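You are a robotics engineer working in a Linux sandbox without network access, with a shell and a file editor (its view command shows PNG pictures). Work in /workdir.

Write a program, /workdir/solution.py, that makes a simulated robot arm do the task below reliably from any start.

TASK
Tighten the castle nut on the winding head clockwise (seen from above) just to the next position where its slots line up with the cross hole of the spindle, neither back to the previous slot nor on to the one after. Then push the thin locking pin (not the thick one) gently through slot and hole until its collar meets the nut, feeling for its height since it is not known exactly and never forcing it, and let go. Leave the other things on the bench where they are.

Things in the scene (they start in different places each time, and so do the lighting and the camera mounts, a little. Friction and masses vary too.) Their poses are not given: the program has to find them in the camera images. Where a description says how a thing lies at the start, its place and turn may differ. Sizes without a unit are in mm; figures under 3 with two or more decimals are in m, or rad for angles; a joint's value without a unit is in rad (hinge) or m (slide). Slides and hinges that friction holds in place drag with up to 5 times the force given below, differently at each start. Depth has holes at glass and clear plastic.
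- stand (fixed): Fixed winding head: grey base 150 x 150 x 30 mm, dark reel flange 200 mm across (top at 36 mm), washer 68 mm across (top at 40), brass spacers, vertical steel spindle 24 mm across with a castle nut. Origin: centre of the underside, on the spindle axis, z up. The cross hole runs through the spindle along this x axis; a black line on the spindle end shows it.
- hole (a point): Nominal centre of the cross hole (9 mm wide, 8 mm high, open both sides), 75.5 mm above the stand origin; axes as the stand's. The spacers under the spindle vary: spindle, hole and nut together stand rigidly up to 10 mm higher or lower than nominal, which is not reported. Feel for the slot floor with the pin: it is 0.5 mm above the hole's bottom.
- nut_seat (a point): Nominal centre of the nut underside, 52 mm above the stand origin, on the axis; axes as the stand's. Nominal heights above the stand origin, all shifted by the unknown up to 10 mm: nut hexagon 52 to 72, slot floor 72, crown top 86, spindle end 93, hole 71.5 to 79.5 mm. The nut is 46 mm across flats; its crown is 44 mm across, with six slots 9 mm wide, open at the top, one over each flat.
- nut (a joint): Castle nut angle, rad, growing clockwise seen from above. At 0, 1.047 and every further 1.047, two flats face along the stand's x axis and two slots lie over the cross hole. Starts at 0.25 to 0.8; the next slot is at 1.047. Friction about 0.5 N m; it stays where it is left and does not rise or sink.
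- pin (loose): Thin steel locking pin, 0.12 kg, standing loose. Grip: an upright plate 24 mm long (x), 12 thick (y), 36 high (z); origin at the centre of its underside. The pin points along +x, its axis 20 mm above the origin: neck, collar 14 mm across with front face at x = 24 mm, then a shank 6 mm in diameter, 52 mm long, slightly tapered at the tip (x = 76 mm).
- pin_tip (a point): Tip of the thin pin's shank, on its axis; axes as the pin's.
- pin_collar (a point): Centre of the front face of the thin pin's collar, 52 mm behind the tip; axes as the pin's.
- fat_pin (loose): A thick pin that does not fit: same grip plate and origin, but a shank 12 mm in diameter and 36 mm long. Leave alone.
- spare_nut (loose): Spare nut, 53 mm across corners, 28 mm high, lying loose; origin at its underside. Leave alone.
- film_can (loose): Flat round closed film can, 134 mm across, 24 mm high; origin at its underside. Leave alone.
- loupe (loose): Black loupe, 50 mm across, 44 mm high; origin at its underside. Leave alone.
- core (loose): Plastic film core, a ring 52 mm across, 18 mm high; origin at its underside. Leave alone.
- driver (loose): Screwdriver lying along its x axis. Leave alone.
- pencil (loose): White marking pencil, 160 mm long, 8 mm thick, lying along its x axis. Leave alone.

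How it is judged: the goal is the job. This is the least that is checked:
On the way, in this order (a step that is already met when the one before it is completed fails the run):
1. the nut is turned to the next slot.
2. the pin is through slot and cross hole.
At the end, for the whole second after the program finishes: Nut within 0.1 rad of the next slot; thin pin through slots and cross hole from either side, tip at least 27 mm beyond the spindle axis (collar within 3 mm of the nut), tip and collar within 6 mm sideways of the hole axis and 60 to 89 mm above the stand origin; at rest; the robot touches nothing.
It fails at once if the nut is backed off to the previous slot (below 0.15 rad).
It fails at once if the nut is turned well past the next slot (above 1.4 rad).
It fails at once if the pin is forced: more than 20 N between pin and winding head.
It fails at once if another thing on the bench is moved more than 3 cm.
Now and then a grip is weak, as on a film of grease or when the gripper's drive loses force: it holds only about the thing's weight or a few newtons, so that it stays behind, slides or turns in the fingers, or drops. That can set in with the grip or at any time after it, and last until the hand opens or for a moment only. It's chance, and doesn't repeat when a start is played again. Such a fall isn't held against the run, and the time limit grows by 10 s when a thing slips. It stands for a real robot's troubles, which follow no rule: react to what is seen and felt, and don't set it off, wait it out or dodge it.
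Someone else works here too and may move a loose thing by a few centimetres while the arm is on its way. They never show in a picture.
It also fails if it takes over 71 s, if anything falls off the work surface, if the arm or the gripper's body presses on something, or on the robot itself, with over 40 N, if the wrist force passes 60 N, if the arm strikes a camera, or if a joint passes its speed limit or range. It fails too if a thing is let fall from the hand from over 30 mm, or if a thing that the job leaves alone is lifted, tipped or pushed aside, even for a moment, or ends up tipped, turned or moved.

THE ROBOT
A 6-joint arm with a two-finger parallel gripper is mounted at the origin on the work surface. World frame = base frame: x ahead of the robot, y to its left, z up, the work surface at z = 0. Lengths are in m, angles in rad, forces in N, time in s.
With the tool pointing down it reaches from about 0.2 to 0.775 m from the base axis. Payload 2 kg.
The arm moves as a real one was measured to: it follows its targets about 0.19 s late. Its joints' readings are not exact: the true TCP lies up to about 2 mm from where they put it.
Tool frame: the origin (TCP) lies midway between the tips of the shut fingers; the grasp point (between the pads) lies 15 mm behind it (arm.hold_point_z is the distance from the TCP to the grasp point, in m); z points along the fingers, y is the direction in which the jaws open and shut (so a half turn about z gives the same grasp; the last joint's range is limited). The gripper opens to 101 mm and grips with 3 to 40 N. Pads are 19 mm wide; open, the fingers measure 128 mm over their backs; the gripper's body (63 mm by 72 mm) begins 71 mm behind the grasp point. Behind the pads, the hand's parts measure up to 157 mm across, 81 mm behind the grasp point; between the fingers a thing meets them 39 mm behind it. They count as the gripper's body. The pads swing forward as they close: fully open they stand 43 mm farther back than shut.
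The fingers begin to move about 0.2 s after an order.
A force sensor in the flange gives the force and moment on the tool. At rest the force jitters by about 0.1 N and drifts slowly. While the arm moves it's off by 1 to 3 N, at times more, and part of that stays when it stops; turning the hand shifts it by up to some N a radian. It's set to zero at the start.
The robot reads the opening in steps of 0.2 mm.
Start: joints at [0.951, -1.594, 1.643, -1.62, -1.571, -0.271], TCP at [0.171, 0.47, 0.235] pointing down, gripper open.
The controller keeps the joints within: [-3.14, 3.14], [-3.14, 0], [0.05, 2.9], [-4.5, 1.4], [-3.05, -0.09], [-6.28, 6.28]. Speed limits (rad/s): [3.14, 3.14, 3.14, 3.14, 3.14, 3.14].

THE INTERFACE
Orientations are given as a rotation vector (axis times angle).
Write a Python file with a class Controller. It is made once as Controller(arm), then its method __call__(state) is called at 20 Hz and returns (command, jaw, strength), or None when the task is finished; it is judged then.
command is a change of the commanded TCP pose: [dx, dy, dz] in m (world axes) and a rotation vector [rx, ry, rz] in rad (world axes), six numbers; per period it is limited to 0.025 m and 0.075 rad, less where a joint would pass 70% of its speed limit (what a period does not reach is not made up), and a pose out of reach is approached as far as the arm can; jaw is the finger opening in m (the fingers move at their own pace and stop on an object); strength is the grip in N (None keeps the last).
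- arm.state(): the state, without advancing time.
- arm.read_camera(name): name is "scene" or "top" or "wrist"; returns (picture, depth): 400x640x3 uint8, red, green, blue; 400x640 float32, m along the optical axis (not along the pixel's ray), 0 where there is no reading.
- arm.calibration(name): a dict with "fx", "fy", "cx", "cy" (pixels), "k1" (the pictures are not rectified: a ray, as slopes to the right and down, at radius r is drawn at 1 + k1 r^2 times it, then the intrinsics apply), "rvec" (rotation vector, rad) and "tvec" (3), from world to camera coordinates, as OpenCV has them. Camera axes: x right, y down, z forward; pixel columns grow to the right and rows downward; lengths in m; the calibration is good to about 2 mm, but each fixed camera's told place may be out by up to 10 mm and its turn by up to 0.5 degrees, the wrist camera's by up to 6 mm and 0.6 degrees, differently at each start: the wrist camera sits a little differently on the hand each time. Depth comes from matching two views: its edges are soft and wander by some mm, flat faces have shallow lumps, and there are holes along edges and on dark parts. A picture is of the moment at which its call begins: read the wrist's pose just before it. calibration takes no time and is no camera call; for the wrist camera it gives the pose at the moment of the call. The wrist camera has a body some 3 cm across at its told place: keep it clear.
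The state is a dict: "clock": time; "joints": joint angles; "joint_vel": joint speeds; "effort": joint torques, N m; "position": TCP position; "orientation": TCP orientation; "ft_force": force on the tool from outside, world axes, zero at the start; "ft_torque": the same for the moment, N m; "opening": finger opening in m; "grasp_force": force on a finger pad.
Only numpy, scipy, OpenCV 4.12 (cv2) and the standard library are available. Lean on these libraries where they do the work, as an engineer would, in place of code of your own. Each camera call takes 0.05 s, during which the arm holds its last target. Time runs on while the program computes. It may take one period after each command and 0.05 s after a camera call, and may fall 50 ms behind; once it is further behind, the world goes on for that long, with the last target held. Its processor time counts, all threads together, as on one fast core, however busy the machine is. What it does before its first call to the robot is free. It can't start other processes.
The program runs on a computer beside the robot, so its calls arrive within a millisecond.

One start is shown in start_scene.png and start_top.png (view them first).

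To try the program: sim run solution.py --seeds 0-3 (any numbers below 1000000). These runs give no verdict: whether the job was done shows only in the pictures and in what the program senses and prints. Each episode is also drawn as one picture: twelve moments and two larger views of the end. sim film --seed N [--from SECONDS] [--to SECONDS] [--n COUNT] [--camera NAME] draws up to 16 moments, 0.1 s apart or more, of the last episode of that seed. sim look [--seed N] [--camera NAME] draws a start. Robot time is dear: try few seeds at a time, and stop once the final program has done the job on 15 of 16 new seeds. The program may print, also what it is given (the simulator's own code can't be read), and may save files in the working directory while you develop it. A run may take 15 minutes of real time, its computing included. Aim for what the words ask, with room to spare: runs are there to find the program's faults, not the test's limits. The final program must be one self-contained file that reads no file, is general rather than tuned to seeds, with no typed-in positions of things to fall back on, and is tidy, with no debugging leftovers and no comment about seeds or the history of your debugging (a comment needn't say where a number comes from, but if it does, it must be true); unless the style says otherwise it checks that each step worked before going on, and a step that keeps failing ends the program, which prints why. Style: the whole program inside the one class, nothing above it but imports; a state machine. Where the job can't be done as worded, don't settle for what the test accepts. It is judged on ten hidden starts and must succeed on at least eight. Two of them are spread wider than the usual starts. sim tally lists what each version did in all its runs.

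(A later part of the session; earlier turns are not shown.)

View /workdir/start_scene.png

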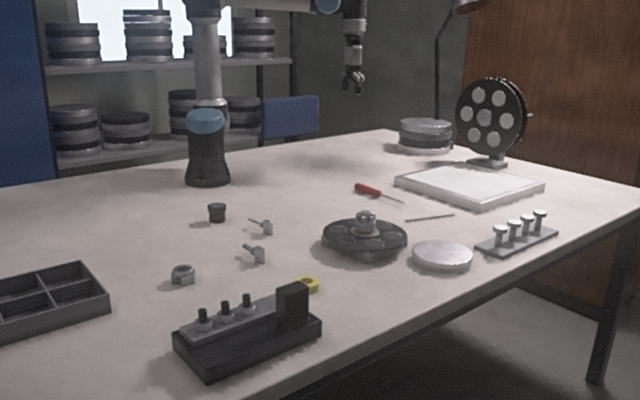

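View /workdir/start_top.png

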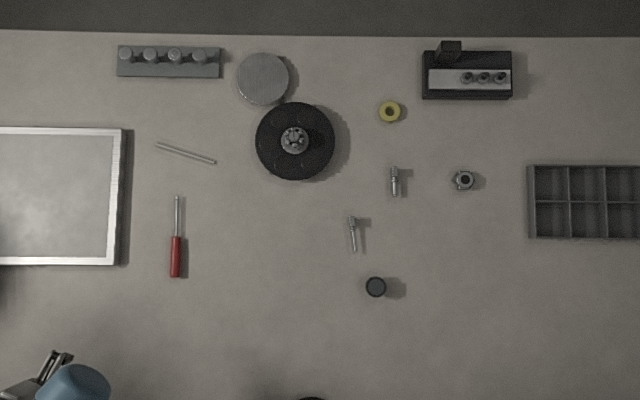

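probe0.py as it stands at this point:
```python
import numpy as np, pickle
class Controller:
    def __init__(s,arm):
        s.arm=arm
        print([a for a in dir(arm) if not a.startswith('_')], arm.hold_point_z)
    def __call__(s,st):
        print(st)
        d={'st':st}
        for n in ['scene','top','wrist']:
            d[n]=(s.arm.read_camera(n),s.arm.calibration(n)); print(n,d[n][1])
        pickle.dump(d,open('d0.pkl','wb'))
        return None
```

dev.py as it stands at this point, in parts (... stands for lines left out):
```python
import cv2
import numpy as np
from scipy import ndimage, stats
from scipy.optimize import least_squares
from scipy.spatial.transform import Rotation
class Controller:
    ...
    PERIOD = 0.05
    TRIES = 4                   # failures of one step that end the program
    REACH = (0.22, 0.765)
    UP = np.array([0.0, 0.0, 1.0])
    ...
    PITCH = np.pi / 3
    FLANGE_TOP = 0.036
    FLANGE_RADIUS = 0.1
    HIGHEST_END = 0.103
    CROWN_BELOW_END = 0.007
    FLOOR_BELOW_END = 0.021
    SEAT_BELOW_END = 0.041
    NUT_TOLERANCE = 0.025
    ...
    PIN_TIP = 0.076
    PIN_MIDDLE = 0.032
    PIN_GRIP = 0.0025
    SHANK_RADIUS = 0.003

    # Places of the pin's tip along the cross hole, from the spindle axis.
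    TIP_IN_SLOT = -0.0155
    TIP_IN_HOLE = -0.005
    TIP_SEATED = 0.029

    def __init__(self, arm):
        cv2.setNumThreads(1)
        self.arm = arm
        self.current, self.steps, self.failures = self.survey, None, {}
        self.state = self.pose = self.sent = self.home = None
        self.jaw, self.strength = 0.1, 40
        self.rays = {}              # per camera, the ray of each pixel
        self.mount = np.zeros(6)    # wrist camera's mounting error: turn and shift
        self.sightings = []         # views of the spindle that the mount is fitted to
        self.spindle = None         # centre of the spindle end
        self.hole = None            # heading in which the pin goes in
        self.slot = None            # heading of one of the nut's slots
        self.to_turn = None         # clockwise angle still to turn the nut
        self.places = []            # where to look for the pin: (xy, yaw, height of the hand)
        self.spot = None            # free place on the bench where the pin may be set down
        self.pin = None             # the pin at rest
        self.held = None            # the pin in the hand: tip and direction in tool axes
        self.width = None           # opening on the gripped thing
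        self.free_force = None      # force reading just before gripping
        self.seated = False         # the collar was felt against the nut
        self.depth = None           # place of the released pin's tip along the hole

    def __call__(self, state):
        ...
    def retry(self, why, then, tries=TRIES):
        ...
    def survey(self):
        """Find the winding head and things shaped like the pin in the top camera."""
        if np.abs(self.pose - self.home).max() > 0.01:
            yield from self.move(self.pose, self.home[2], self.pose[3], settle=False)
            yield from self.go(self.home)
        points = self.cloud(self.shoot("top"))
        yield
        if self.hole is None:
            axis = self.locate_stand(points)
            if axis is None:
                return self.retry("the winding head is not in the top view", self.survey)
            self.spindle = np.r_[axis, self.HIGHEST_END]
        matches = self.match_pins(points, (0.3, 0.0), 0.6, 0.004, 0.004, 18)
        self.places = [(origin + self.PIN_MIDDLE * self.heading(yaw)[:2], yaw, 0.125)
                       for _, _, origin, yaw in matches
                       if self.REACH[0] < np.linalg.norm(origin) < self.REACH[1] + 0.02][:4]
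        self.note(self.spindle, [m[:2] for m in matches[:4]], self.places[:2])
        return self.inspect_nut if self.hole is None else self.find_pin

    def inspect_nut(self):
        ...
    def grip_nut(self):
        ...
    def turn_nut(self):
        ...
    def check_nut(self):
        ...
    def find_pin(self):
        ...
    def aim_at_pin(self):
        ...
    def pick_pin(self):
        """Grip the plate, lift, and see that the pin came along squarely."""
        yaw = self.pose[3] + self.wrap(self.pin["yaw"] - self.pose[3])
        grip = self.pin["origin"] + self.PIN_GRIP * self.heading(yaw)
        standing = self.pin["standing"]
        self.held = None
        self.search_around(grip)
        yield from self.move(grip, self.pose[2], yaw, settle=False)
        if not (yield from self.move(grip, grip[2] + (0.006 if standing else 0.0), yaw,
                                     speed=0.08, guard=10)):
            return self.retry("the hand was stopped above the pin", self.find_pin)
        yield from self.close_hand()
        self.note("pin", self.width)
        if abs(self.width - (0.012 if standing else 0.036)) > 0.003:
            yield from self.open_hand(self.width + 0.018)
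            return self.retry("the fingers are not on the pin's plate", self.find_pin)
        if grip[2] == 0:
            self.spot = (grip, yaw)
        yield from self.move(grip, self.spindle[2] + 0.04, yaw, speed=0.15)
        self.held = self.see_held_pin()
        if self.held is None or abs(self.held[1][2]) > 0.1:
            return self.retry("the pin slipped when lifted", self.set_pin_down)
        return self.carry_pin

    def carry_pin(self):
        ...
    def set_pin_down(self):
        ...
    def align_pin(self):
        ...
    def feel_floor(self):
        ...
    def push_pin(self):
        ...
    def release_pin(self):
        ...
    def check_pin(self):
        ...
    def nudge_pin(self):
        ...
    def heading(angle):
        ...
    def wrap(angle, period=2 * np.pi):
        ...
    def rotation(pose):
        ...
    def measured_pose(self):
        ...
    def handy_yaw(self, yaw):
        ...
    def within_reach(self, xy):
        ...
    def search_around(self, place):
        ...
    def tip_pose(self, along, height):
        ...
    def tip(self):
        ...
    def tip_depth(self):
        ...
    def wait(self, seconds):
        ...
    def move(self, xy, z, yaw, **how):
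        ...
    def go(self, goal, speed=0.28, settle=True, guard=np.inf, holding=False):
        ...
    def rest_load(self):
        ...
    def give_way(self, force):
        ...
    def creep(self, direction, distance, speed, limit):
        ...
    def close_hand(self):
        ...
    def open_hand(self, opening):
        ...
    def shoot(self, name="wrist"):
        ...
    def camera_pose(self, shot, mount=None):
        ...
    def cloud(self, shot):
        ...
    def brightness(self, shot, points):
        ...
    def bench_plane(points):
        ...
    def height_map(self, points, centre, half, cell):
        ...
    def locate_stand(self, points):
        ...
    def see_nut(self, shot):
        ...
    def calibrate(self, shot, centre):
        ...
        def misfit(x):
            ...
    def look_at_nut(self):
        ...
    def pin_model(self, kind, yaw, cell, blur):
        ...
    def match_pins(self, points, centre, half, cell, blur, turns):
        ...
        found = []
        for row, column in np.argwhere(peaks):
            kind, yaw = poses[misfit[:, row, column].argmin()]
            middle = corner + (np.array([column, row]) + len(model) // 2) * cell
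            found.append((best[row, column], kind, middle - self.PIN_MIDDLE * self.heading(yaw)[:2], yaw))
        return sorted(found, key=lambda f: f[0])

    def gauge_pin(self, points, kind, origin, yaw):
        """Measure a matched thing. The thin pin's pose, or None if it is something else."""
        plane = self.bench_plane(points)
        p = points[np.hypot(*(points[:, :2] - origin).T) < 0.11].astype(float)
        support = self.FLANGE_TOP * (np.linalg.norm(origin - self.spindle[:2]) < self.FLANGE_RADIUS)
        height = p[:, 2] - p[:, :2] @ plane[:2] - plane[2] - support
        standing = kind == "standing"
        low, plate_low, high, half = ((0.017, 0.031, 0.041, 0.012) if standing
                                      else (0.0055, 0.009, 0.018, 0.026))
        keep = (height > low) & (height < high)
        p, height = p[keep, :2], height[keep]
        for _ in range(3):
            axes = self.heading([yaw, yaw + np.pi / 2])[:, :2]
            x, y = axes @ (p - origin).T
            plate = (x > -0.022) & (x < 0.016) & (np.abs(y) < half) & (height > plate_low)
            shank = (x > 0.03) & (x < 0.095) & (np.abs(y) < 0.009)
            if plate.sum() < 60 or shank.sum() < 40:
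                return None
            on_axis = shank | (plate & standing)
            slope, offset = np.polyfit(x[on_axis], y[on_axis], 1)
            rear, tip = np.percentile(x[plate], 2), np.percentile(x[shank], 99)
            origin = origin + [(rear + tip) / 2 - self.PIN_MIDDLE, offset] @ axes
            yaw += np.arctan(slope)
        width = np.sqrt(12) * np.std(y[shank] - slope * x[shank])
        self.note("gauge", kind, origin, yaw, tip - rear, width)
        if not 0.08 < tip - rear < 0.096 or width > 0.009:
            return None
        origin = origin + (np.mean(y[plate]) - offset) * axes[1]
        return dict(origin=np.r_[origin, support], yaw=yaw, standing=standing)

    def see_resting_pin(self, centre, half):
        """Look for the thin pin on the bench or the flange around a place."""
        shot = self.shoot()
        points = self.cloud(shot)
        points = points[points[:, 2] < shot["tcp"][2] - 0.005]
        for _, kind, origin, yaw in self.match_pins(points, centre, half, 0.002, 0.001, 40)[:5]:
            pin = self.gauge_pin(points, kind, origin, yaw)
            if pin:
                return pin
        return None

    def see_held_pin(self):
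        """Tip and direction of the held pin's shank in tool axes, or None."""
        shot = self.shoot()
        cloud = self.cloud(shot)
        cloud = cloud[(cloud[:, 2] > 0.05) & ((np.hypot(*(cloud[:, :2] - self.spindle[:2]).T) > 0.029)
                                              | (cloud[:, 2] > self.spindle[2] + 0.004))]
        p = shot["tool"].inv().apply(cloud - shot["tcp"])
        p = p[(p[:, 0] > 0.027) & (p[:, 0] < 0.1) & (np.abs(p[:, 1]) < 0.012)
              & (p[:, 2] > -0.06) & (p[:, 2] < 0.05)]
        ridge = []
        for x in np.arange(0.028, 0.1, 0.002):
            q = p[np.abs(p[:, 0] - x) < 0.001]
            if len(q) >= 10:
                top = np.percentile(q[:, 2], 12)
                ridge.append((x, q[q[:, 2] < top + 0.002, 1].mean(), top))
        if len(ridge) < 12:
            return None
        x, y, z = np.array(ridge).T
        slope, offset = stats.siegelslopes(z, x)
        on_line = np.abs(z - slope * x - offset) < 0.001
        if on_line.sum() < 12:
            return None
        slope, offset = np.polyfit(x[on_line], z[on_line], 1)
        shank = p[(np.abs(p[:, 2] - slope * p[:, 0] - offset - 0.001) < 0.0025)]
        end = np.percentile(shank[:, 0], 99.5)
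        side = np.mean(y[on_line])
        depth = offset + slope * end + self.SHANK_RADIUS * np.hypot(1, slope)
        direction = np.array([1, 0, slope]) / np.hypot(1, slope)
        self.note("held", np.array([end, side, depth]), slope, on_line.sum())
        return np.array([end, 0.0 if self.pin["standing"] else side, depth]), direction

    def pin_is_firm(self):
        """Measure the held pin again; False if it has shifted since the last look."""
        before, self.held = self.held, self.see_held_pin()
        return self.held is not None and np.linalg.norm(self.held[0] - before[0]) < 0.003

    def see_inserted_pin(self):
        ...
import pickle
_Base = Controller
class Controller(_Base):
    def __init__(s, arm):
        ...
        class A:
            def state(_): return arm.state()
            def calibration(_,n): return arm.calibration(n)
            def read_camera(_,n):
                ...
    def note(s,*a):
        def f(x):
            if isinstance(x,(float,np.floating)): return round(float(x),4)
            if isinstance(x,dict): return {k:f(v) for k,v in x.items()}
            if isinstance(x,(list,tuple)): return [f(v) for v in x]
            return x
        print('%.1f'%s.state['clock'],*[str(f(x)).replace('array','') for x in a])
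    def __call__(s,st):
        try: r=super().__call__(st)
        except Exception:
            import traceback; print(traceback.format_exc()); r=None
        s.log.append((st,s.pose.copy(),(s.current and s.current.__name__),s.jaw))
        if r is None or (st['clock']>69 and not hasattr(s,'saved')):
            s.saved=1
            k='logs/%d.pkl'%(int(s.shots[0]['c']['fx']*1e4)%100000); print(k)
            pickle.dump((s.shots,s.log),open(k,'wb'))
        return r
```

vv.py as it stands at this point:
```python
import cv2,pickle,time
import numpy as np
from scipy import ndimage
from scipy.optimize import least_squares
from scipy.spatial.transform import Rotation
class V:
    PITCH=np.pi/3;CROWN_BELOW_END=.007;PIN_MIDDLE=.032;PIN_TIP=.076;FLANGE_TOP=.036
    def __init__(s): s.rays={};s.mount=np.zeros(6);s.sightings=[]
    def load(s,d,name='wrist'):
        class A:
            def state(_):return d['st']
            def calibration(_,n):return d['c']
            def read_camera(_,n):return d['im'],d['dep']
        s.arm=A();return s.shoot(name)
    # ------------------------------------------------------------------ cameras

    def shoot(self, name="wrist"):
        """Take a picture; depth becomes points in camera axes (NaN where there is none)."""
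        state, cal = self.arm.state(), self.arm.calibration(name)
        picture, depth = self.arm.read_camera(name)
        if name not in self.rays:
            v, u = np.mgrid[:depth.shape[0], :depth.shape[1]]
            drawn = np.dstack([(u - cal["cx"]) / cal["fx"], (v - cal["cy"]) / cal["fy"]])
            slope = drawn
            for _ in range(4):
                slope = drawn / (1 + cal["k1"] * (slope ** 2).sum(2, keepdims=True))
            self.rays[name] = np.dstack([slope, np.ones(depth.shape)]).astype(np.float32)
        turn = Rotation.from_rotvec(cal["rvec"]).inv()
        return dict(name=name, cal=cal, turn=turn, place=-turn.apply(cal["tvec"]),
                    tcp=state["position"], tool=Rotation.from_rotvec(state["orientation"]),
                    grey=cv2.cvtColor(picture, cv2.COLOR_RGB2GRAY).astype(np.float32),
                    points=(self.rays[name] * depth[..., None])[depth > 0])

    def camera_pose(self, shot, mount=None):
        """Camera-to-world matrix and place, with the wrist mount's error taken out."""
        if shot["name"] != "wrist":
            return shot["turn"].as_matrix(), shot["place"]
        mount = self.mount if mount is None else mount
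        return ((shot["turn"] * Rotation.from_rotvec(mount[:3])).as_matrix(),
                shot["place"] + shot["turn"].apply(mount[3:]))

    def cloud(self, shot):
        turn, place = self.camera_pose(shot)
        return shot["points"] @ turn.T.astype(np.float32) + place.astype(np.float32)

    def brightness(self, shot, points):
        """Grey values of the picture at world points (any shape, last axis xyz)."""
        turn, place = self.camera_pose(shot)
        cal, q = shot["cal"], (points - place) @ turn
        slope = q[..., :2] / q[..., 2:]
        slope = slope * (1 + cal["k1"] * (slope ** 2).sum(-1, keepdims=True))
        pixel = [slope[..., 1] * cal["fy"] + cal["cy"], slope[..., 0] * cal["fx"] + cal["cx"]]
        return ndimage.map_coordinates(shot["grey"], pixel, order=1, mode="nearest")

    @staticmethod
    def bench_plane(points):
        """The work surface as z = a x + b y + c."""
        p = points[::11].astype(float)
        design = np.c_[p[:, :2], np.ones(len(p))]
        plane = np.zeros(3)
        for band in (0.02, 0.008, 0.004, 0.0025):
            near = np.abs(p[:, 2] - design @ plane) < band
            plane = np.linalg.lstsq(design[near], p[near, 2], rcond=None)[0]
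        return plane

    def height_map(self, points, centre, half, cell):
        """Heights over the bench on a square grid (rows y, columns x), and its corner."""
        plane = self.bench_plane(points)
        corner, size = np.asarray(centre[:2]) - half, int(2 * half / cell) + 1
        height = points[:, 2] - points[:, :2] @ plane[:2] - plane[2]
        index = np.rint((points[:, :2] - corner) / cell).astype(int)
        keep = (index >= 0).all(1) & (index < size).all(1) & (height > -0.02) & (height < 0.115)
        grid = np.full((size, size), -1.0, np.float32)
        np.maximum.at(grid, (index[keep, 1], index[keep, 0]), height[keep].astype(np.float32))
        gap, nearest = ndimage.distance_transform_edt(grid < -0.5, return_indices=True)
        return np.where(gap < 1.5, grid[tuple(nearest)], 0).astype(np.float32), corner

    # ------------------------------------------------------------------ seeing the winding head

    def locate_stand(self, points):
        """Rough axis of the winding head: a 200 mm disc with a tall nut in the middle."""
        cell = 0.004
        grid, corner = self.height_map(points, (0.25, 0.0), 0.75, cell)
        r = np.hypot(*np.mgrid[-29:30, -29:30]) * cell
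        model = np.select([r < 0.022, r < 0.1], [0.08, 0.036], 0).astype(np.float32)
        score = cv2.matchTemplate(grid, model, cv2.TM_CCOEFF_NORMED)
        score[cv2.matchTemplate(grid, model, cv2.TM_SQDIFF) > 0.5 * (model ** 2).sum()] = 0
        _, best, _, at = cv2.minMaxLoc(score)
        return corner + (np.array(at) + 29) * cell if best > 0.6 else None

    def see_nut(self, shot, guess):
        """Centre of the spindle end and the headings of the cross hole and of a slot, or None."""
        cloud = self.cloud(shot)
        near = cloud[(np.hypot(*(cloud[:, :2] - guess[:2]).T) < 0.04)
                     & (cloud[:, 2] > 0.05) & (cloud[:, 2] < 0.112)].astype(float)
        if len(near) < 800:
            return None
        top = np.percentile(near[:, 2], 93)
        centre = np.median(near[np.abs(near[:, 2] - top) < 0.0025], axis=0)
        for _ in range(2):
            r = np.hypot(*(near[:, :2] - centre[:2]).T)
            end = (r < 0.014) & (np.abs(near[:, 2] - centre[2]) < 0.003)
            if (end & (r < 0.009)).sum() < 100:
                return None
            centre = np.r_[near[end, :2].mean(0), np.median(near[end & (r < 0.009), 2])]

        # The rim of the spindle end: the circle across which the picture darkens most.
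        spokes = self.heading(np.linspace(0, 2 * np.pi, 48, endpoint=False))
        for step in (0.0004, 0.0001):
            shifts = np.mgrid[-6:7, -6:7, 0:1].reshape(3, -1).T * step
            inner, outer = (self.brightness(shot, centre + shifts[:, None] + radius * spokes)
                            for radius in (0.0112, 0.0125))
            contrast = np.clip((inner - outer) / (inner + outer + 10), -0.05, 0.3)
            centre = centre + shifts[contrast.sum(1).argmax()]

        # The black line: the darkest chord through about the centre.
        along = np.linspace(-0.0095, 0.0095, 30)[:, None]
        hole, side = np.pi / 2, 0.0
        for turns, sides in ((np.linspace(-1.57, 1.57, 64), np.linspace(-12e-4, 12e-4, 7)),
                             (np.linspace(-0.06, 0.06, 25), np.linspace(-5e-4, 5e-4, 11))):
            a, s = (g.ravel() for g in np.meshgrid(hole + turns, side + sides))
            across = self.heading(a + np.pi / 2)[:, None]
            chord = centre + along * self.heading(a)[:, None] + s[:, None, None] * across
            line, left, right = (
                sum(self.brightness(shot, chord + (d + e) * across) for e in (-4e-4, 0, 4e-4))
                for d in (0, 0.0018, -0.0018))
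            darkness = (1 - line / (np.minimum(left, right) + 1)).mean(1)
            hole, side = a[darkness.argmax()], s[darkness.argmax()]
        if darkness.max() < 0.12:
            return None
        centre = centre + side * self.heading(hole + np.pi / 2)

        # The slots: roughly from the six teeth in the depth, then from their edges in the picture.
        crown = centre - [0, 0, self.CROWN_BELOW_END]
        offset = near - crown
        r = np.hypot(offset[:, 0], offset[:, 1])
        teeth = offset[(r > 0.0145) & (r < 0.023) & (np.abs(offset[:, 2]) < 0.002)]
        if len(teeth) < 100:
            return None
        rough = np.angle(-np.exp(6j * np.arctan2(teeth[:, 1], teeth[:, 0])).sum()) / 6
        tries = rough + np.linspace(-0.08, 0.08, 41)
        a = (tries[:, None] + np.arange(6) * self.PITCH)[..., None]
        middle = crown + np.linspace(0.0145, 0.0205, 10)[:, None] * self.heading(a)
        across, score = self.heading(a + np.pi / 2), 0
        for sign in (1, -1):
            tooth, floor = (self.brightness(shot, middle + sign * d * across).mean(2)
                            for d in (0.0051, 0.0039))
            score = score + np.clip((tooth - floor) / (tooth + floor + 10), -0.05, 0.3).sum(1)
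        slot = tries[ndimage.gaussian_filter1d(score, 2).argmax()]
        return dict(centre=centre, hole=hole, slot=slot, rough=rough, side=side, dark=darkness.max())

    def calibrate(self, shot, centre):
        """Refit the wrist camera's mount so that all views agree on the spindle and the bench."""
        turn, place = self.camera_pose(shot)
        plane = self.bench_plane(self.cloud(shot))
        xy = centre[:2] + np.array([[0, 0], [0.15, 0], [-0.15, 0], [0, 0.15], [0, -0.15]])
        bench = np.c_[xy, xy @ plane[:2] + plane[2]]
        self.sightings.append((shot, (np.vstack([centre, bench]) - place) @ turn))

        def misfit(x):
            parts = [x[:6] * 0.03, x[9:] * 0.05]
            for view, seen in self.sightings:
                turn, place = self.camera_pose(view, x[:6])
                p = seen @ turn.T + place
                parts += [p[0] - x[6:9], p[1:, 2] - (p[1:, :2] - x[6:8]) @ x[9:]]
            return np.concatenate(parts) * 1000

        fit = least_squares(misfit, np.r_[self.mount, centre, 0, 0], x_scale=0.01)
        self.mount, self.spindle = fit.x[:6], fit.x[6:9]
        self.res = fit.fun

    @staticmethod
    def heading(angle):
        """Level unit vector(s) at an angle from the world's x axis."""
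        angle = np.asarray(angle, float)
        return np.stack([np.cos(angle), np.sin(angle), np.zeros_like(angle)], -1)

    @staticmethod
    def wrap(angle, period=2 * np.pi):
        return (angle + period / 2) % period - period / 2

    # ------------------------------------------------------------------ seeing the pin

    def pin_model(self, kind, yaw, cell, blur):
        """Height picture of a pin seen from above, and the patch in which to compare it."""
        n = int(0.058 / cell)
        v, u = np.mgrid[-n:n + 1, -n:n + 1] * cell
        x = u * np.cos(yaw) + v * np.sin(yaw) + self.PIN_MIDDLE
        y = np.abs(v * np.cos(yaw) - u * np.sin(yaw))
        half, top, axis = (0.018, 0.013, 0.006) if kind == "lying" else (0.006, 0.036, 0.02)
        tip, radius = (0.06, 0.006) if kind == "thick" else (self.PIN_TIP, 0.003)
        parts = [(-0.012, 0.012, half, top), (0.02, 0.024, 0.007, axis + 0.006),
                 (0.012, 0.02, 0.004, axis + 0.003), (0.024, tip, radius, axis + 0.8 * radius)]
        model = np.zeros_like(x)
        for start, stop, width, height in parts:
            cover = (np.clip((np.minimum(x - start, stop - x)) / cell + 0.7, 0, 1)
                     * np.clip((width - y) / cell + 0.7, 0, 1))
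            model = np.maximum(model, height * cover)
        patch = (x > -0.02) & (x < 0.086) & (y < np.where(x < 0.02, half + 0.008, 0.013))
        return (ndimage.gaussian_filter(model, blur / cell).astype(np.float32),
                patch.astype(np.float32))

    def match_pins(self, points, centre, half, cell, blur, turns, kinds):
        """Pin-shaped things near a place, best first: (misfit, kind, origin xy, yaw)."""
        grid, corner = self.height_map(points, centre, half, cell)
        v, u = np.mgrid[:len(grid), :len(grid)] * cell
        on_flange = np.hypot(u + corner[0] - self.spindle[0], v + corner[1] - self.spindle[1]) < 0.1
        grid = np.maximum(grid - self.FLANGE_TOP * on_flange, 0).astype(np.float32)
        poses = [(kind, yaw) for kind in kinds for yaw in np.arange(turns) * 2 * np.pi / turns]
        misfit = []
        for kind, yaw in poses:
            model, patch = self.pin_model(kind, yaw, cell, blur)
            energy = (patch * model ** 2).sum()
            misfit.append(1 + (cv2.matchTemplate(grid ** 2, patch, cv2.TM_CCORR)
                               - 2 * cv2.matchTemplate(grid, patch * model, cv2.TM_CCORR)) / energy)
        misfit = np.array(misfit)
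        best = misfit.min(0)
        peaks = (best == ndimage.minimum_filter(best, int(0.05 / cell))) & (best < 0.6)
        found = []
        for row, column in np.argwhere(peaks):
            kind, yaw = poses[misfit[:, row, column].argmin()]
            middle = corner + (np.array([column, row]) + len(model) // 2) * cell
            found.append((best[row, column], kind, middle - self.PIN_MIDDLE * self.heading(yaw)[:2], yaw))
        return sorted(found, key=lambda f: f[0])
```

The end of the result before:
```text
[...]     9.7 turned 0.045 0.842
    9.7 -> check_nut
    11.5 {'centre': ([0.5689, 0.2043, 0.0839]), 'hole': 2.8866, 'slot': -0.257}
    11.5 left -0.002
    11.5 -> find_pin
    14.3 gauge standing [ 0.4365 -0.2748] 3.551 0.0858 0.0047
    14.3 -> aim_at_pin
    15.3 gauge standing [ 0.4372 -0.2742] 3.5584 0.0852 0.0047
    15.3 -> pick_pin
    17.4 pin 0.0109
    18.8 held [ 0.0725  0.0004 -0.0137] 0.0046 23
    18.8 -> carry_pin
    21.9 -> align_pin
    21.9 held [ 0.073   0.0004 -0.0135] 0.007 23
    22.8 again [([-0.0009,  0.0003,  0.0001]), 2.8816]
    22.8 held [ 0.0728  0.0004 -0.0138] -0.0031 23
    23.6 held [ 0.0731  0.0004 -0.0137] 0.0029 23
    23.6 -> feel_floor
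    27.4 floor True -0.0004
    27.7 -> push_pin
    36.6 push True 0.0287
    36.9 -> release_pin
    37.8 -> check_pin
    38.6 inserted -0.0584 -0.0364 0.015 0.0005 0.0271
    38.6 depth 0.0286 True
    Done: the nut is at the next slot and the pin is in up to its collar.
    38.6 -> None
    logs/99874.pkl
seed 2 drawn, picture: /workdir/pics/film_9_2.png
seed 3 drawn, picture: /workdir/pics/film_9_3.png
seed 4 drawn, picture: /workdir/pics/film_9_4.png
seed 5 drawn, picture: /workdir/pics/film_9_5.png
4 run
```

```bash
cd /workdir; sed -i "s|k='logs/%d.pkl'%(int(s.shots\[0\]\['c'\]\['fx'\]\*1e4)%100000)|k='logs/%d.pkl'%(int(abs(s.shots[0]['c']['tvec'][1])*1e8)%100000)|" dbg.part; grep -n "logs/" dbg.part
mkdir -p tops; cat > probe0.py <<'E'
import pickle
class Controller:
    def __init__(s,arm): s.arm=arm
    def __call__(s,st):
        d=[]
        for n in ['top','top']:
            im,dep=s.arm.read_camera(n);d.append(dict(st=st,im=im,dep=dep,c=s.arm.calibration(n)))
        k=int(abs(d[0]['c']['tvec'][1])*1e8)%100000;print(k)
        pickle.dump(d,open('tops/%d.pkl'%k,'wb'))
E
sim run probe0.py --seeds 4,6,7,8,9,10,11,12 | grep -E "^    [0-9]" | tr -d ' ' > order; cat order
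cat > t3.py <<'E'
from vv import *
exec(open('main.part').read()+open('vis.part').read())
class C(Controller):
    load=V.load
    def note(s,*a):pass
rows=[]
for k in open('order').read().split():
    d=pickle.load(open('tops/%s.pkl'%k,'rb'));v=C(None);s=v.load(d[0],'top');P=v.cloud(s)
    g,c=v.height_map(P,(.55,0),.44,.003)
    g2,c=v.height_map(v.cloud(v.load(d[1],'top')),(.55,0),.44,.003)
    print(np.std((g-g2)[:60,:60]),np.std(g[:60,:60]))
    im=cv2.applyColorMap(np.clip((g+.005)/.035*255,0,255).astype('u1'),cv2.COLORMAP_TURBO)
    rows.append(cv2.resize(im.transpose(1,0,2)[::-1,::-1][30:250],None,fx=1.7,fy=1.7))
rows.append(rows[0]*0)
cv2.imwrite('m.png',np.vstack([np.hstack(rows[i:i+3]) for i in (0,3,6)]))
E
python3 t3.py
```

View /workdir/m.png

```text
31:            k='logs/%d.pkl'%(int(abs(s.shots[0]['c']['tvec'][1])*1e8)%100000); print(k)
67341
69216
84080
6446
92818
67454
58572
29419
0.0031115452 0.002742303
0.0027631933 0.0024551926
0.0029785545 0.0025597995
0.0029772976 0.0024508804
0.0030280054 0.0026863345
0.003132527 0.0024623296
0.0030538237 0.0027821902
0.0033781922 0.005842929
```

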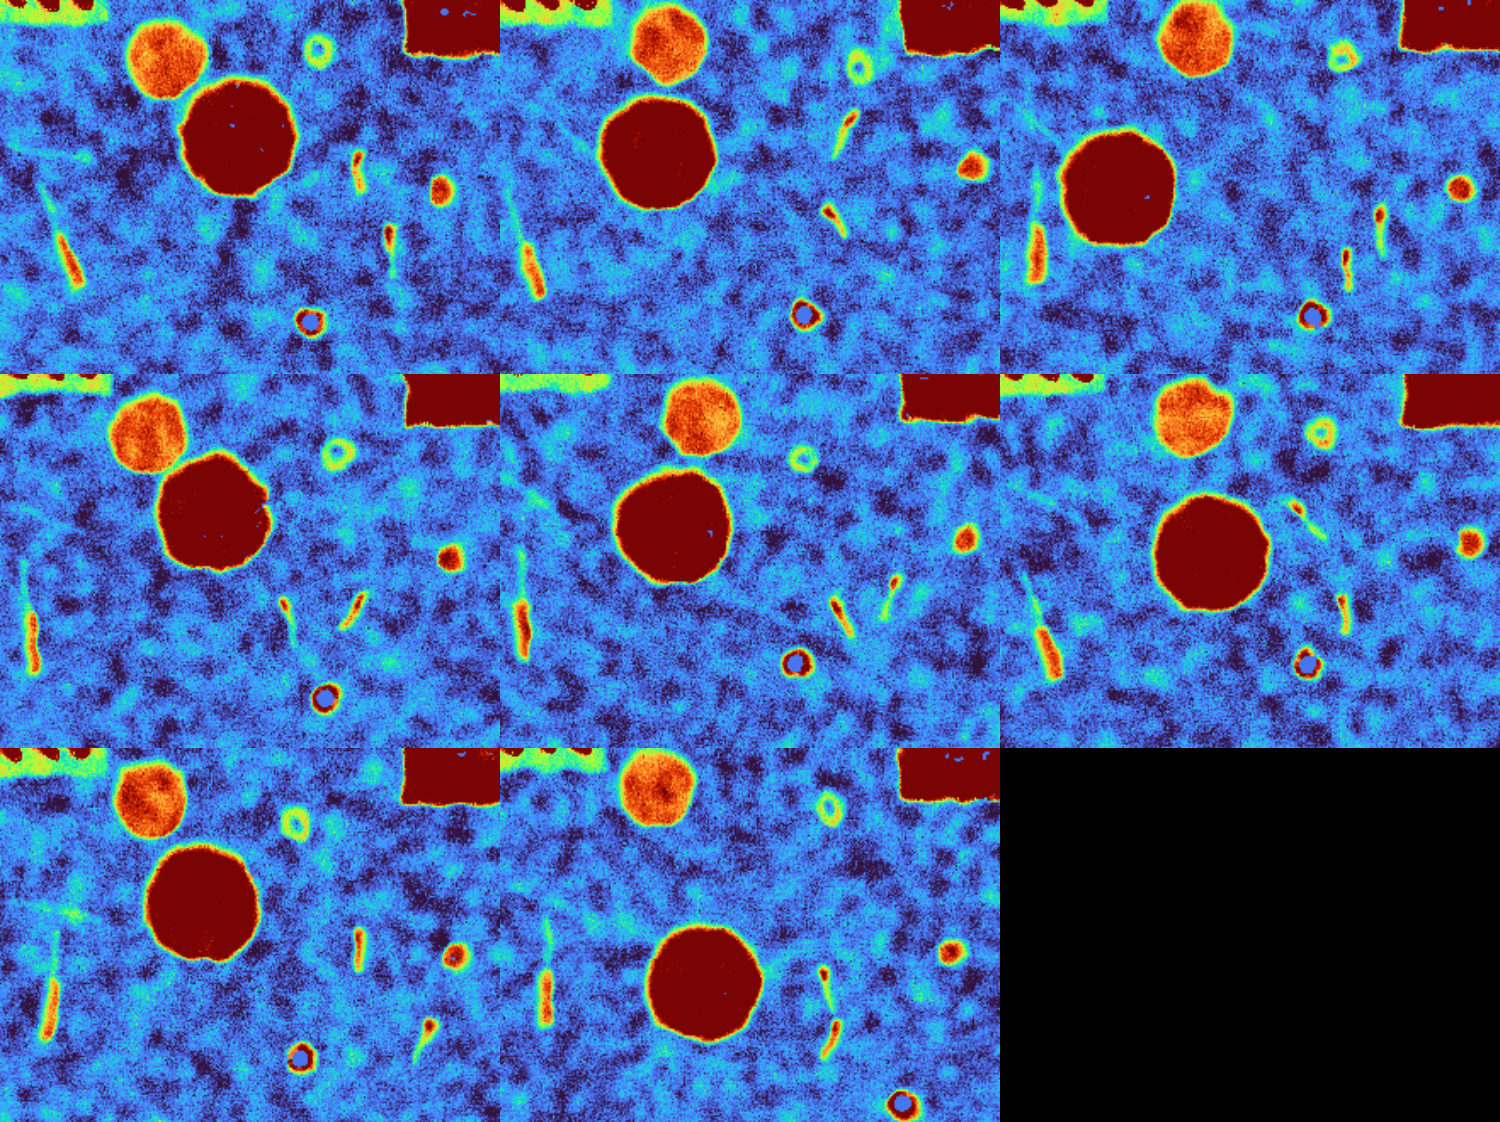

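```bash
cd /workdir; python3 - <<'E'
s=open('vis.part').read()
a=s.index("    def pin_model");b=s.index("    def gauge_pin")
s=s[:a]+'''    def pin_model(self, standing, yaw, view):
        """Height picture of a pin seen from above, and the patch in which to compare it."""
        cell, margin = view["cell"], view["margin"]
        n = int((0.05 + margin) / cell)
        v, u = np.mgrid[-n:n + 1, -n:n + 1] * cell
        x = u * np.cos(yaw) + v * np.sin(yaw) + self.PIN_MIDDLE
        y = np.abs(v * np.cos(yaw) - u * np.sin(yaw))
        half, top, axis = (0.006, 0.036, 0.02) if standing else (0.018, 0.013, 0.006)
        parts = [(-0.012, 0.012, half, top), (0.012, 0.02, 0.004, axis + 0.003),
                 (0.02, 0.024, 0.007, axis + 0.006), (0.024, self.PIN_TIP, 0.003, axis + 0.002)]
        model = np.zeros_like(x)
        for start, stop, width, height in parts:
            cover = (np.clip(np.minimum(x - start, stop - x) / cell + 0.5, 0, 1)
                     * np.clip((width - y) / cell + 0.5, 0, 1))
            model = np.maximum(model, height * cover)
        patch = ((x > -0.012 - margin) & (x < self.PIN_TIP + 0.004)
                 & (y < np.where(x < 0.02, half, 0.005) + margin))
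        model = view["gain"] * ndimage.gaussian_filter(model, view["blur"] / cell)
        return model.astype(np.float32), patch.astype(np.float32)

    def match_pins(self, points, centre, half, view):
        """Pin-shaped things near a place, best first: (standing, origin xy, yaw)."""
        cell = view["cell"]
        grid, corner = self.height_map(points, centre, half, cell)
        v, u = np.mgrid[:len(grid), :len(grid)] * cell
        radius = np.hypot(u + corner[0] - self.spindle[0], v + corner[1] - self.spindle[1])
        grid = np.maximum(grid - self.FLANGE_TOP * (radius < self.FLANGE_RADIUS + cell), 0)
        grid = grid.astype(np.float32)
        poses = [(standing, yaw) for standing in ((True, False) if self.touched else (True,))
                 for yaw in np.linspace(0, 2 * np.pi, view["turns"], endpoint=False)]
        misfit = []
        for standing, yaw in poses:
            model, patch = self.pin_model(standing, yaw, view)
            energy = (patch * model ** 2).sum()
            misfit.append(1 + (cv2.matchTemplate(grid ** 2, patch, cv2.TM_CCORR)
                               - 2 * cv2.matchTemplate(grid, patch * model, cv2.TM_CCORR)) / energy)
        misfit = np.array(misfit)
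        best = misfit.min(0)
        peaks = np.argwhere((best == ndimage.minimum_filter(best, int(0.07 / cell))) & (best < 0.7))
        found = []
        for row, column in sorted(peaks, key=lambda peak: best[tuple(peak)]):
            standing, yaw = poses[misfit[:, row, column].argmin()]
            middle = corner + (np.array([column, row]) + len(model) // 2) * cell
            found.append((standing, middle - self.PIN_MIDDLE * self.heading(yaw)[:2], yaw))
            self.scores.append(best[row, column])
        return found

'''+s[b:]
s=s.replace("def gauge_pin(self, points, kind, origin, yaw)","def gauge_pin(self, points, standing, origin, yaw)").replace('        standing = kind == "standing"\n','').replace('"gauge", kind','"gauge", standing')
s=s.replace('''        for _, kind, origin, yaw in self.match_pins(points, centre, half, 0.002, 0.001, 40)[:5]:
            pin = self.gauge_pin(points, kind, origin, yaw)''','''        for match in self.match_pins(points, centre, half, self.WRIST_VIEW)[:5]:
            pin = self.gauge_pin(points, *match)''')
s=s.replace('''            shank = (x > 0.03) & (x < 0.095) & (np.abs(y) < 0.009)
''','''            shank = (x > 0.03) & (x < 0.095) & (np.abs(y) < 0.009)
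            reach = np.sort(np.r_[x[shank], 1])
            shank &= x <= reach[np.argmax(np.diff(reach, append=2) > 0.003)]     # up to the first gap
''')
open('vis.part','w').write(s)
s=open('main.part').read()
s=s.replace('''    def __init__(self, arm):''','''    # How a pin looks in a height map: the far camera smears it and flattens it.
    TOP_VIEW = dict(cell=0.004, blur=0.004, gain=1.0, margin=0.02, turns=24)
    WRIST_VIEW = dict(cell=0.002, blur=0.001, gain=1.0, margin=0.007, turns=40)

    def __init__(self, arm):''')
s=s.replace('''        self.pin = None             #''','''        self.touched = False        # the pin has been handled, so it may have fallen over
        self.scores = []
        self.pin = None             #''')
s=s.replace('''        points = self.cloud(self.shoot("top"))
''','''        points = np.vstack([self.cloud(self.shoot("top")) for _ in range(4)])
''').replace("0.6, 0.004, 0.004, 18)","0.6, self.TOP_VIEW)").replace("for _, _, origin, yaw in matches","for _, origin, yaw in matches").replace("[m[:2] for m in matches[:4]]","self.scores[:4]")
s=s.replace('''        self.held = None
        self.search_around(grip)''','''        self.held, self.touched = None, True
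        self.search_around(grip)''')
open('main.part','w').write(s)
E
cat > t4.py <<'E'
from vv import *
np.set_printoptions(precision=2,suppress=True,linewidth=200)
exec(open('main.part').read()+open('vis.part').read())
class C(Controller):
    load=V.load
    def note(s,*a):pass
for blur,gain,margin in [(.004,1,.02),(.004,1.2,.02),(.005,1.3,.02)]:
  print(blur,gain,margin)
  for k in open('order').read().split():
    d=pickle.load(open('tops/%s.pkl'%k,'rb'));v=C(None);P=np.vstack([v.cloud(v.load(x,'top')) for x in d])
    v.spindle=v.locate_stand(P)
    m=v.match_pins(P,(.3,0),.6,dict(v.TOP_VIEW,blur=blur,gain=gain,margin=margin))
    print(k,*['%.2f %s |'%(s,np.r_[o,y]) for s,(_,o,y) in zip(v.scores,m) if .22<np.linalg.norm(o)<.785][:4])
E
python3 t4.py
```

```text
0.004 1 0.02
67341 0.31 [ 0.49 -0.25  3.14] | 0.35 [ 0.62 -0.19  3.14] | 0.46 [0.53 0.35 0.52] | 0.51 [ 0.62 -0.19  0.  ] |
69216 0.23 [ 0.69 -0.18  2.62] | 0.38 [ 0.53 -0.14  3.93] | 0.46 [ 0.69 -0.17  5.5 ] | 0.54 [0.5  0.41 0.26] |
84080 0.26 [ 0.52 -0.23  3.14] | 0.31 [ 0.45 -0.17  3.14] | 0.40 [ 0.52 -0.23  6.02] | 0.44 [0.58 0.38 3.14] |
6446 0.13 [ 0.49 -0.06  3.4 ] | 0.32 [ 0.49 -0.06  0.26] | 0.34 [ 0.5  -0.19  2.62] | 0.39 [0.76 0.05 4.45] |
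92818 0.18 [ 0.53 -0.26  2.88] | 0.29 [ 0.49 -0.15  3.67] | 0.33 [ 0.53 -0.26  6.02] | 0.36 [0.58 0.4  3.14] |
67454 0.19 [ 0.66 -0.08  3.93] | 0.26 [ 0.5  -0.16  3.4 ] | 0.30 [ 0.66 -0.09  1.05] | 0.42 [ 0.5  -0.16  0.  ] |
58572 0.37 [ 0.41 -0.32  2.62] | 0.38 [ 0.56 -0.2   3.14] | 0.48 [0.6  0.31 1.31] | 0.50 [0.61 0.31 4.45] |
29419 0.09 [ 0.5  -0.13  3.4 ] | 0.33 [ 0.5  -0.13  0.26] | 0.45 [0.54 0.36 0.  ] | 0.47 [ 0.4  -0.16  2.62] |
0.004 1.2 0.02
67341 0.21 [ 0.49 -0.25  3.14] | 0.25 [ 0.62 -0.19  3.14] | 0.39 [ 0.48 -0.25  0.  ] | 0.45 [ 0.62 -0.19  0.  ] |
69216 0.17 [ 0.69 -0.18  2.62] | 0.25 [ 0.53 -0.14  3.93] | 0.38 [ 0.68 -0.17  5.76] | 0.47 [ 0.52 -0.14  0.79] |
84080 0.19 [ 0.52 -0.23  3.14] | 0.21 [ 0.45 -0.17  3.14] | 0.33 [ 0.52 -0.23  6.02] | 0.38 [ 0.44 -0.17  0.26] |
6446 0.14 [ 0.49 -0.06  3.4 ] | 0.23 [ 0.5  -0.19  2.62] | 0.30 [ 0.49 -0.06  0.26] | 0.41 [0.76 0.05 4.45] |
92818 0.13 [ 0.53 -0.26  2.88] | 0.17 [ 0.49 -0.15  3.67] | 0.29 [ 0.53 -0.26  6.02] | 0.41 [ 0.48 -0.16  0.52] |
67454 0.15 [ 0.66 -0.08  3.93] | 0.20 [ 0.5  -0.16  3.4 ] | 0.26 [ 0.66 -0.09  1.05] | 0.37 [ 0.5  -0.16  0.  ] |
58572 0.25 [ 0.56 -0.2   3.14] | 0.25 [ 0.41 -0.32  2.62] | 0.44 [ 0.56 -0.2   0.  ] | 0.45 [ 0.4  -0.32  5.76] |
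29419 0.09 [ 0.5  -0.13  3.4 ] | 0.31 [ 0.5  -0.13  0.26] | 0.32 [ 0.4  -0.16  2.62] | 0.51 [0.54 0.36 0.  ] |
0.005 1.3 0.02
67341 0.16 [ 0.49 -0.25  3.14] | 0.22 [ 0.62 -0.19  3.14] | 0.34 [ 0.48 -0.25  0.  ] | 0.51 [0.53 0.35 0.52] |
69216 0.13 [ 0.69 -0.18  2.62] | 0.21 [ 0.53 -0.14  3.93] | 0.34 [ 0.68 -0.17  5.76] | 0.43 [ 0.52 -0.14  0.79] |
84080 0.14 [ 0.52 -0.23  3.14] | 0.18 [ 0.45 -0.17  3.14] | 0.30 [ 0.52 -0.23  6.02] | 0.34 [ 0.44 -0.17  0.26] |
6446 0.12 [ 0.49 -0.06  3.4 ] | 0.20 [ 0.5  -0.19  2.62] | 0.27 [ 0.49 -0.06  0.26] | 0.40 [ 0.76 -0.18  0.52] |
92818 0.10 [ 0.53 -0.26  2.88] | 0.13 [ 0.49 -0.15  3.67] | 0.26 [ 0.53 -0.26  6.02] | 0.38 [ 0.48 -0.16  0.52] |
67454 0.12 [ 0.66 -0.08  3.93] | 0.17 [ 0.5  -0.16  3.4 ] | 0.23 [ 0.66 -0.09  1.05] | 0.34 [ 0.5  -0.16  0.  ] |
58572 0.19 [ 0.41 -0.32  2.62] | 0.20 [ 0.56 -0.2   3.14] | 0.38 [ 0.4  -0.32  5.76] | 0.39 [ 0.56 -0.2   0.  ] |
29419 0.07 [ 0.5  -0.13  3.4 ] | 0.27 [ 0.4  -0.16  2.62] | 0.29 [ 0.5  -0.13  0.26] | 0.48 [0.48 0.36 0.  ] |
```

```bash
cd /workdir; python3 - <<'E'
s=open('vis.part').read()
s=s.replace('''            found.append((standing, middle - self.PIN_MIDDLE * self.heading(yaw)[:2], yaw))
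            self.scores.append(best[row, column])
''','''            origin = middle - self.PIN_MIDDLE * self.heading(yaw)[:2]
            if all(np.linalg.norm(origin - other) > view["apart"] for _, other, _ in found):
                found.append((standing, origin, yaw))
''')
s=s.replace('''        end = np.percentile(shank[:, 0], 99.5)
''','''        end = np.percentile(shank[:, 0], 99.5) + 0.0006      # soft depth edges shorten it
        if abs(slope) < 0.015:                              # level, as far as depth can tell
            slope, offset = 0.0, np.mean(z[on_line])
''').replace("before[0]) < 0.003","before[0]) < 0.002")
open('vis.part','w').write(s)
s=open('main.part').read()
s=s.replace("blur=0.004, gain=1.0, margin=0.02, turns=24","blur=0.005, gain=1.3, margin=0.02, turns=24, apart=0.03").replace("turns=40)","turns=40, apart=0.0)").replace("smears it and flattens it","smears it out")
s=s.replace("        self.scores = []\n","").replace("        self.note(self.spindle, self.scores[:4], self.places[:2])\n","")
s=s.replace('self.note("pin", self.width)','self.note("pin", self.width, self.state["grasp_force"])')
open('main.part','w').write(s)
s=open('dbg.part').read()
s=s.replace("        print('%.1f'","        if a[0] in ('->','held','again') and not VERBOSE or isinstance(a[0],dict): return\n        print('%.1f'").replace("import pickle\n","import pickle\nVERBOSE=False\n")
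open('dbg.part','w').write(s)
E
cat main.part vis.part dbg.part > dev.py; sim run dev.py --seeds 6-12
```

```text
seed 6: ran (42.06 s, 0.21 s of it while the program computed)
  peaks (forces smoothed over 0.04 s; joint_speed as a share of its limit): {'wrist_N': 6.71, 'joint_speed': 0.5}
  printed:
    8.3 nut 0.045 0.4539
    9.9 turned 0.045 1.1953
    11.8 left 0.0008
    15.9 gauge True [ 0.6855 -0.1763] 2.6295 0.0847 0.0045
    16.9 gauge True [ 0.6861 -0.1769] 2.6305 0.087 0.005
    19.0 pin 0.0109 37.2428
    29.4 floor True -0.0003
    38.8 push True 0.0291
    40.7 inserted -0.0571 -0.0367 0.0148 0.0002 0.0273
    40.7 depth 0.0291 True
    Done: the nut is at the next slot and the pin is in up to its collar.
    logs/69216.pkl
seed 7: ran (40.27 s, 0.22 s of it while the program computed)
  peaks (forces smoothed over 0.04 s; joint_speed as a share of its limit): {'wrist_N': 8.95, 'joint_speed': 0.42}
  printed:
    8.0 nut 0.045 0.31
    9.2 turned 0.045 0.9586
    11.1 left 0.0121
    14.2 gauge True [ 0.5219 -0.2269] 3.1923 0.0847 0.0045
    15.2 gauge True [ 0.5211 -0.2272] 3.1873 0.0848 0.0046
    17.3 pin 0.0109 36.3806
    27.6 floor True -0.0004
    37.0 push True 0.029
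    38.9 inserted -0.0587 -0.0361 0.0148 0.0001 0.0269
    38.9 depth 0.0286 True
    Done: the nut is at the next slot and the pin is in up to its collar.
    logs/84080.pkl
seed 8: ran (41.08 s, 0.23 s of it while the program computed)
  peaks (forces smoothed over 0.04 s; joint_speed as a share of its limit): {'wrist_N': 11.09, 'joint_speed': 0.43}; upsets: ['pin was moved 16 mm at 4.4 s']
  printed:
    8.6 nut 0.045 0.5749
    10.5 turned 0.045 1.0047
    12.3 left 0.0064
    14.6 gauge True [ 0.5022 -0.0441] 3.4055 0.0852 0.0039
    15.7 gauge True [ 0.5021 -0.0436] 3.4086 0.086 0.0047
    17.7 pin 0.0109 35.8821
    28.4 floor True -0.0002
    37.8 push True 0.0291
    39.7 inserted -0.0589 -0.0367 0.0148 0.0003 0.0276
    39.7 depth 0.0282 True
    Done: the nut is at the next slot and the pin is in up to its collar.
    logs/6446.pkl
seed 9: ran (41.38 s, 0.23 s of it while the program computed)
  peaks (forces smoothed over 0.04 s; joint_speed as a share of its limit): {'wrist_N': 8.22, 'joint_speed': 0.53}; upsets: ['pin was moved 22 mm at 13.9 s']
  printed:
    8.6 nut 0.045 0.2723
    9.7 turned 0.045 1.0699
    11.6 left 0.0211
    15.5 gauge True [ 0.5062 -0.2698] 2.8564 0.0845 0.0049
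    16.9 gauge True [ 0.5056 -0.2705] 2.8437 0.0845 0.0047
    19.0 pin 0.0109 36.5445
    29.2 floor True -0.0007
    38.2 push True 0.028
    40.0 inserted -0.0581 -0.0365 0.0147 0.0005 0.0263
    40.0 depth 0.0287 True
    Done: the nut is at the next slot and the pin is in up to its collar.
    logs/92818.pkl
seed 10: ran (45.58 s, 0.18 s of it while the program computed)
  peaks (forces smoothed over 0.04 s; joint_speed as a share of its limit): {'wrist_N': 7.41, 'joint_speed': 0.43}
  printed:
    8.3 nut 0.045 0.7233
    10.6 turned 0.045 0.9442
    12.4 left -0.0042
    14.5 gauge True [ 0.6623 -0.0812] 3.8969 0.087 0.0044
    15.6 gauge True [ 0.6617 -0.0818] 3.905 0.086 0.0051
    17.8 pin 0.0119 3.5943
    19.2 s: the pin slipped when lifted; trying again.
    20.3 gauge True [ 0.6618 -0.0811] 3.8951 0.0854 0.0047
    21.4 gauge True [ 0.6611 -0.0814] 3.9102 0.085 0.0051
    23.4 pin 0.0109 37.4058
    32.8 floor True -0.0002
    42.3 push True 0.0292
    44.2 inserted -0.0586 -0.0366 0.015 0.0 0.0266
    44.2 depth 0.0284 True
    Done: the nut is at the next slot and the pin is in up to its collar.
    logs/67454.pkl
seed 11: ran (40.86 s, 0.16 s of it while the program computed)
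  peaks (forces smoothed over 0.04 s; joint_speed as a share of its limit): {'wrist_N': 5.88, 'joint_speed': 0.43}
  printed:
    8.6 nut 0.045 0.2827
    9.8 turned 0.045 1.0162
    11.6 left -0.0095
    15.0 gauge True [ 0.4233 -0.3122] 2.8186 0.0864 0.0049
    16.0 gauge True [ 0.4224 -0.3127] 2.8057 0.0861 0.0048
    18.0 pin 0.0109 36.0637
    28.3 floor True 0.0
    37.6 push True 0.0286
    39.5 inserted -0.0584 -0.0374 0.015 -0.0002 0.027
    39.5 depth 0.0281 True
    Done: the nut is at the next slot and the pin is in up to its collar.
    logs/58572.pkl
seed 12: ran (40.7 s, 0.2 s of it while the program computed)
  peaks (forces smoothed over 0.04 s; joint_speed as a share of its limit): {'wrist_N': 10.05, 'joint_speed': 0.44}
  printed:
    8.1 nut 0.045 0.6649
    10.2 turned 0.045 1.0535
    12.1 left 0.0051
    14.8 gauge True [ 0.5029 -0.1375] 3.4476 0.0844 0.0047
    15.8 gauge True [ 0.503  -0.1382] 3.441 0.0854 0.0052
    17.8 pin 0.0109 35.8643
    27.9 floor True -0.0005
    37.4 push True 0.0293
    39.4 inserted -0.0586 -0.0366 0.015 0.0003 0.0269
    39.4 depth 0.0284 True
    Done: the nut is at the next slot and the pin is in up to its collar.
    logs/29419.pkl
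seed 6 drawn, picture: /workdir/pics/film_24_6.png
seed 7 drawn, picture: /workdir/pics/film_24_7.png
seed 8 drawn, picture: /workdir/pics/film_24_8.png
seed 9 drawn, picture: /workdir/pics/film_24_9.png
seed 10 drawn, picture: /workdir/pics/film_24_10.png
seed 11 drawn, picture: /workdir/pics/film_24_11.png
seed 12 drawn, picture: /workdir/pics/film_24_12.png
7 run
```

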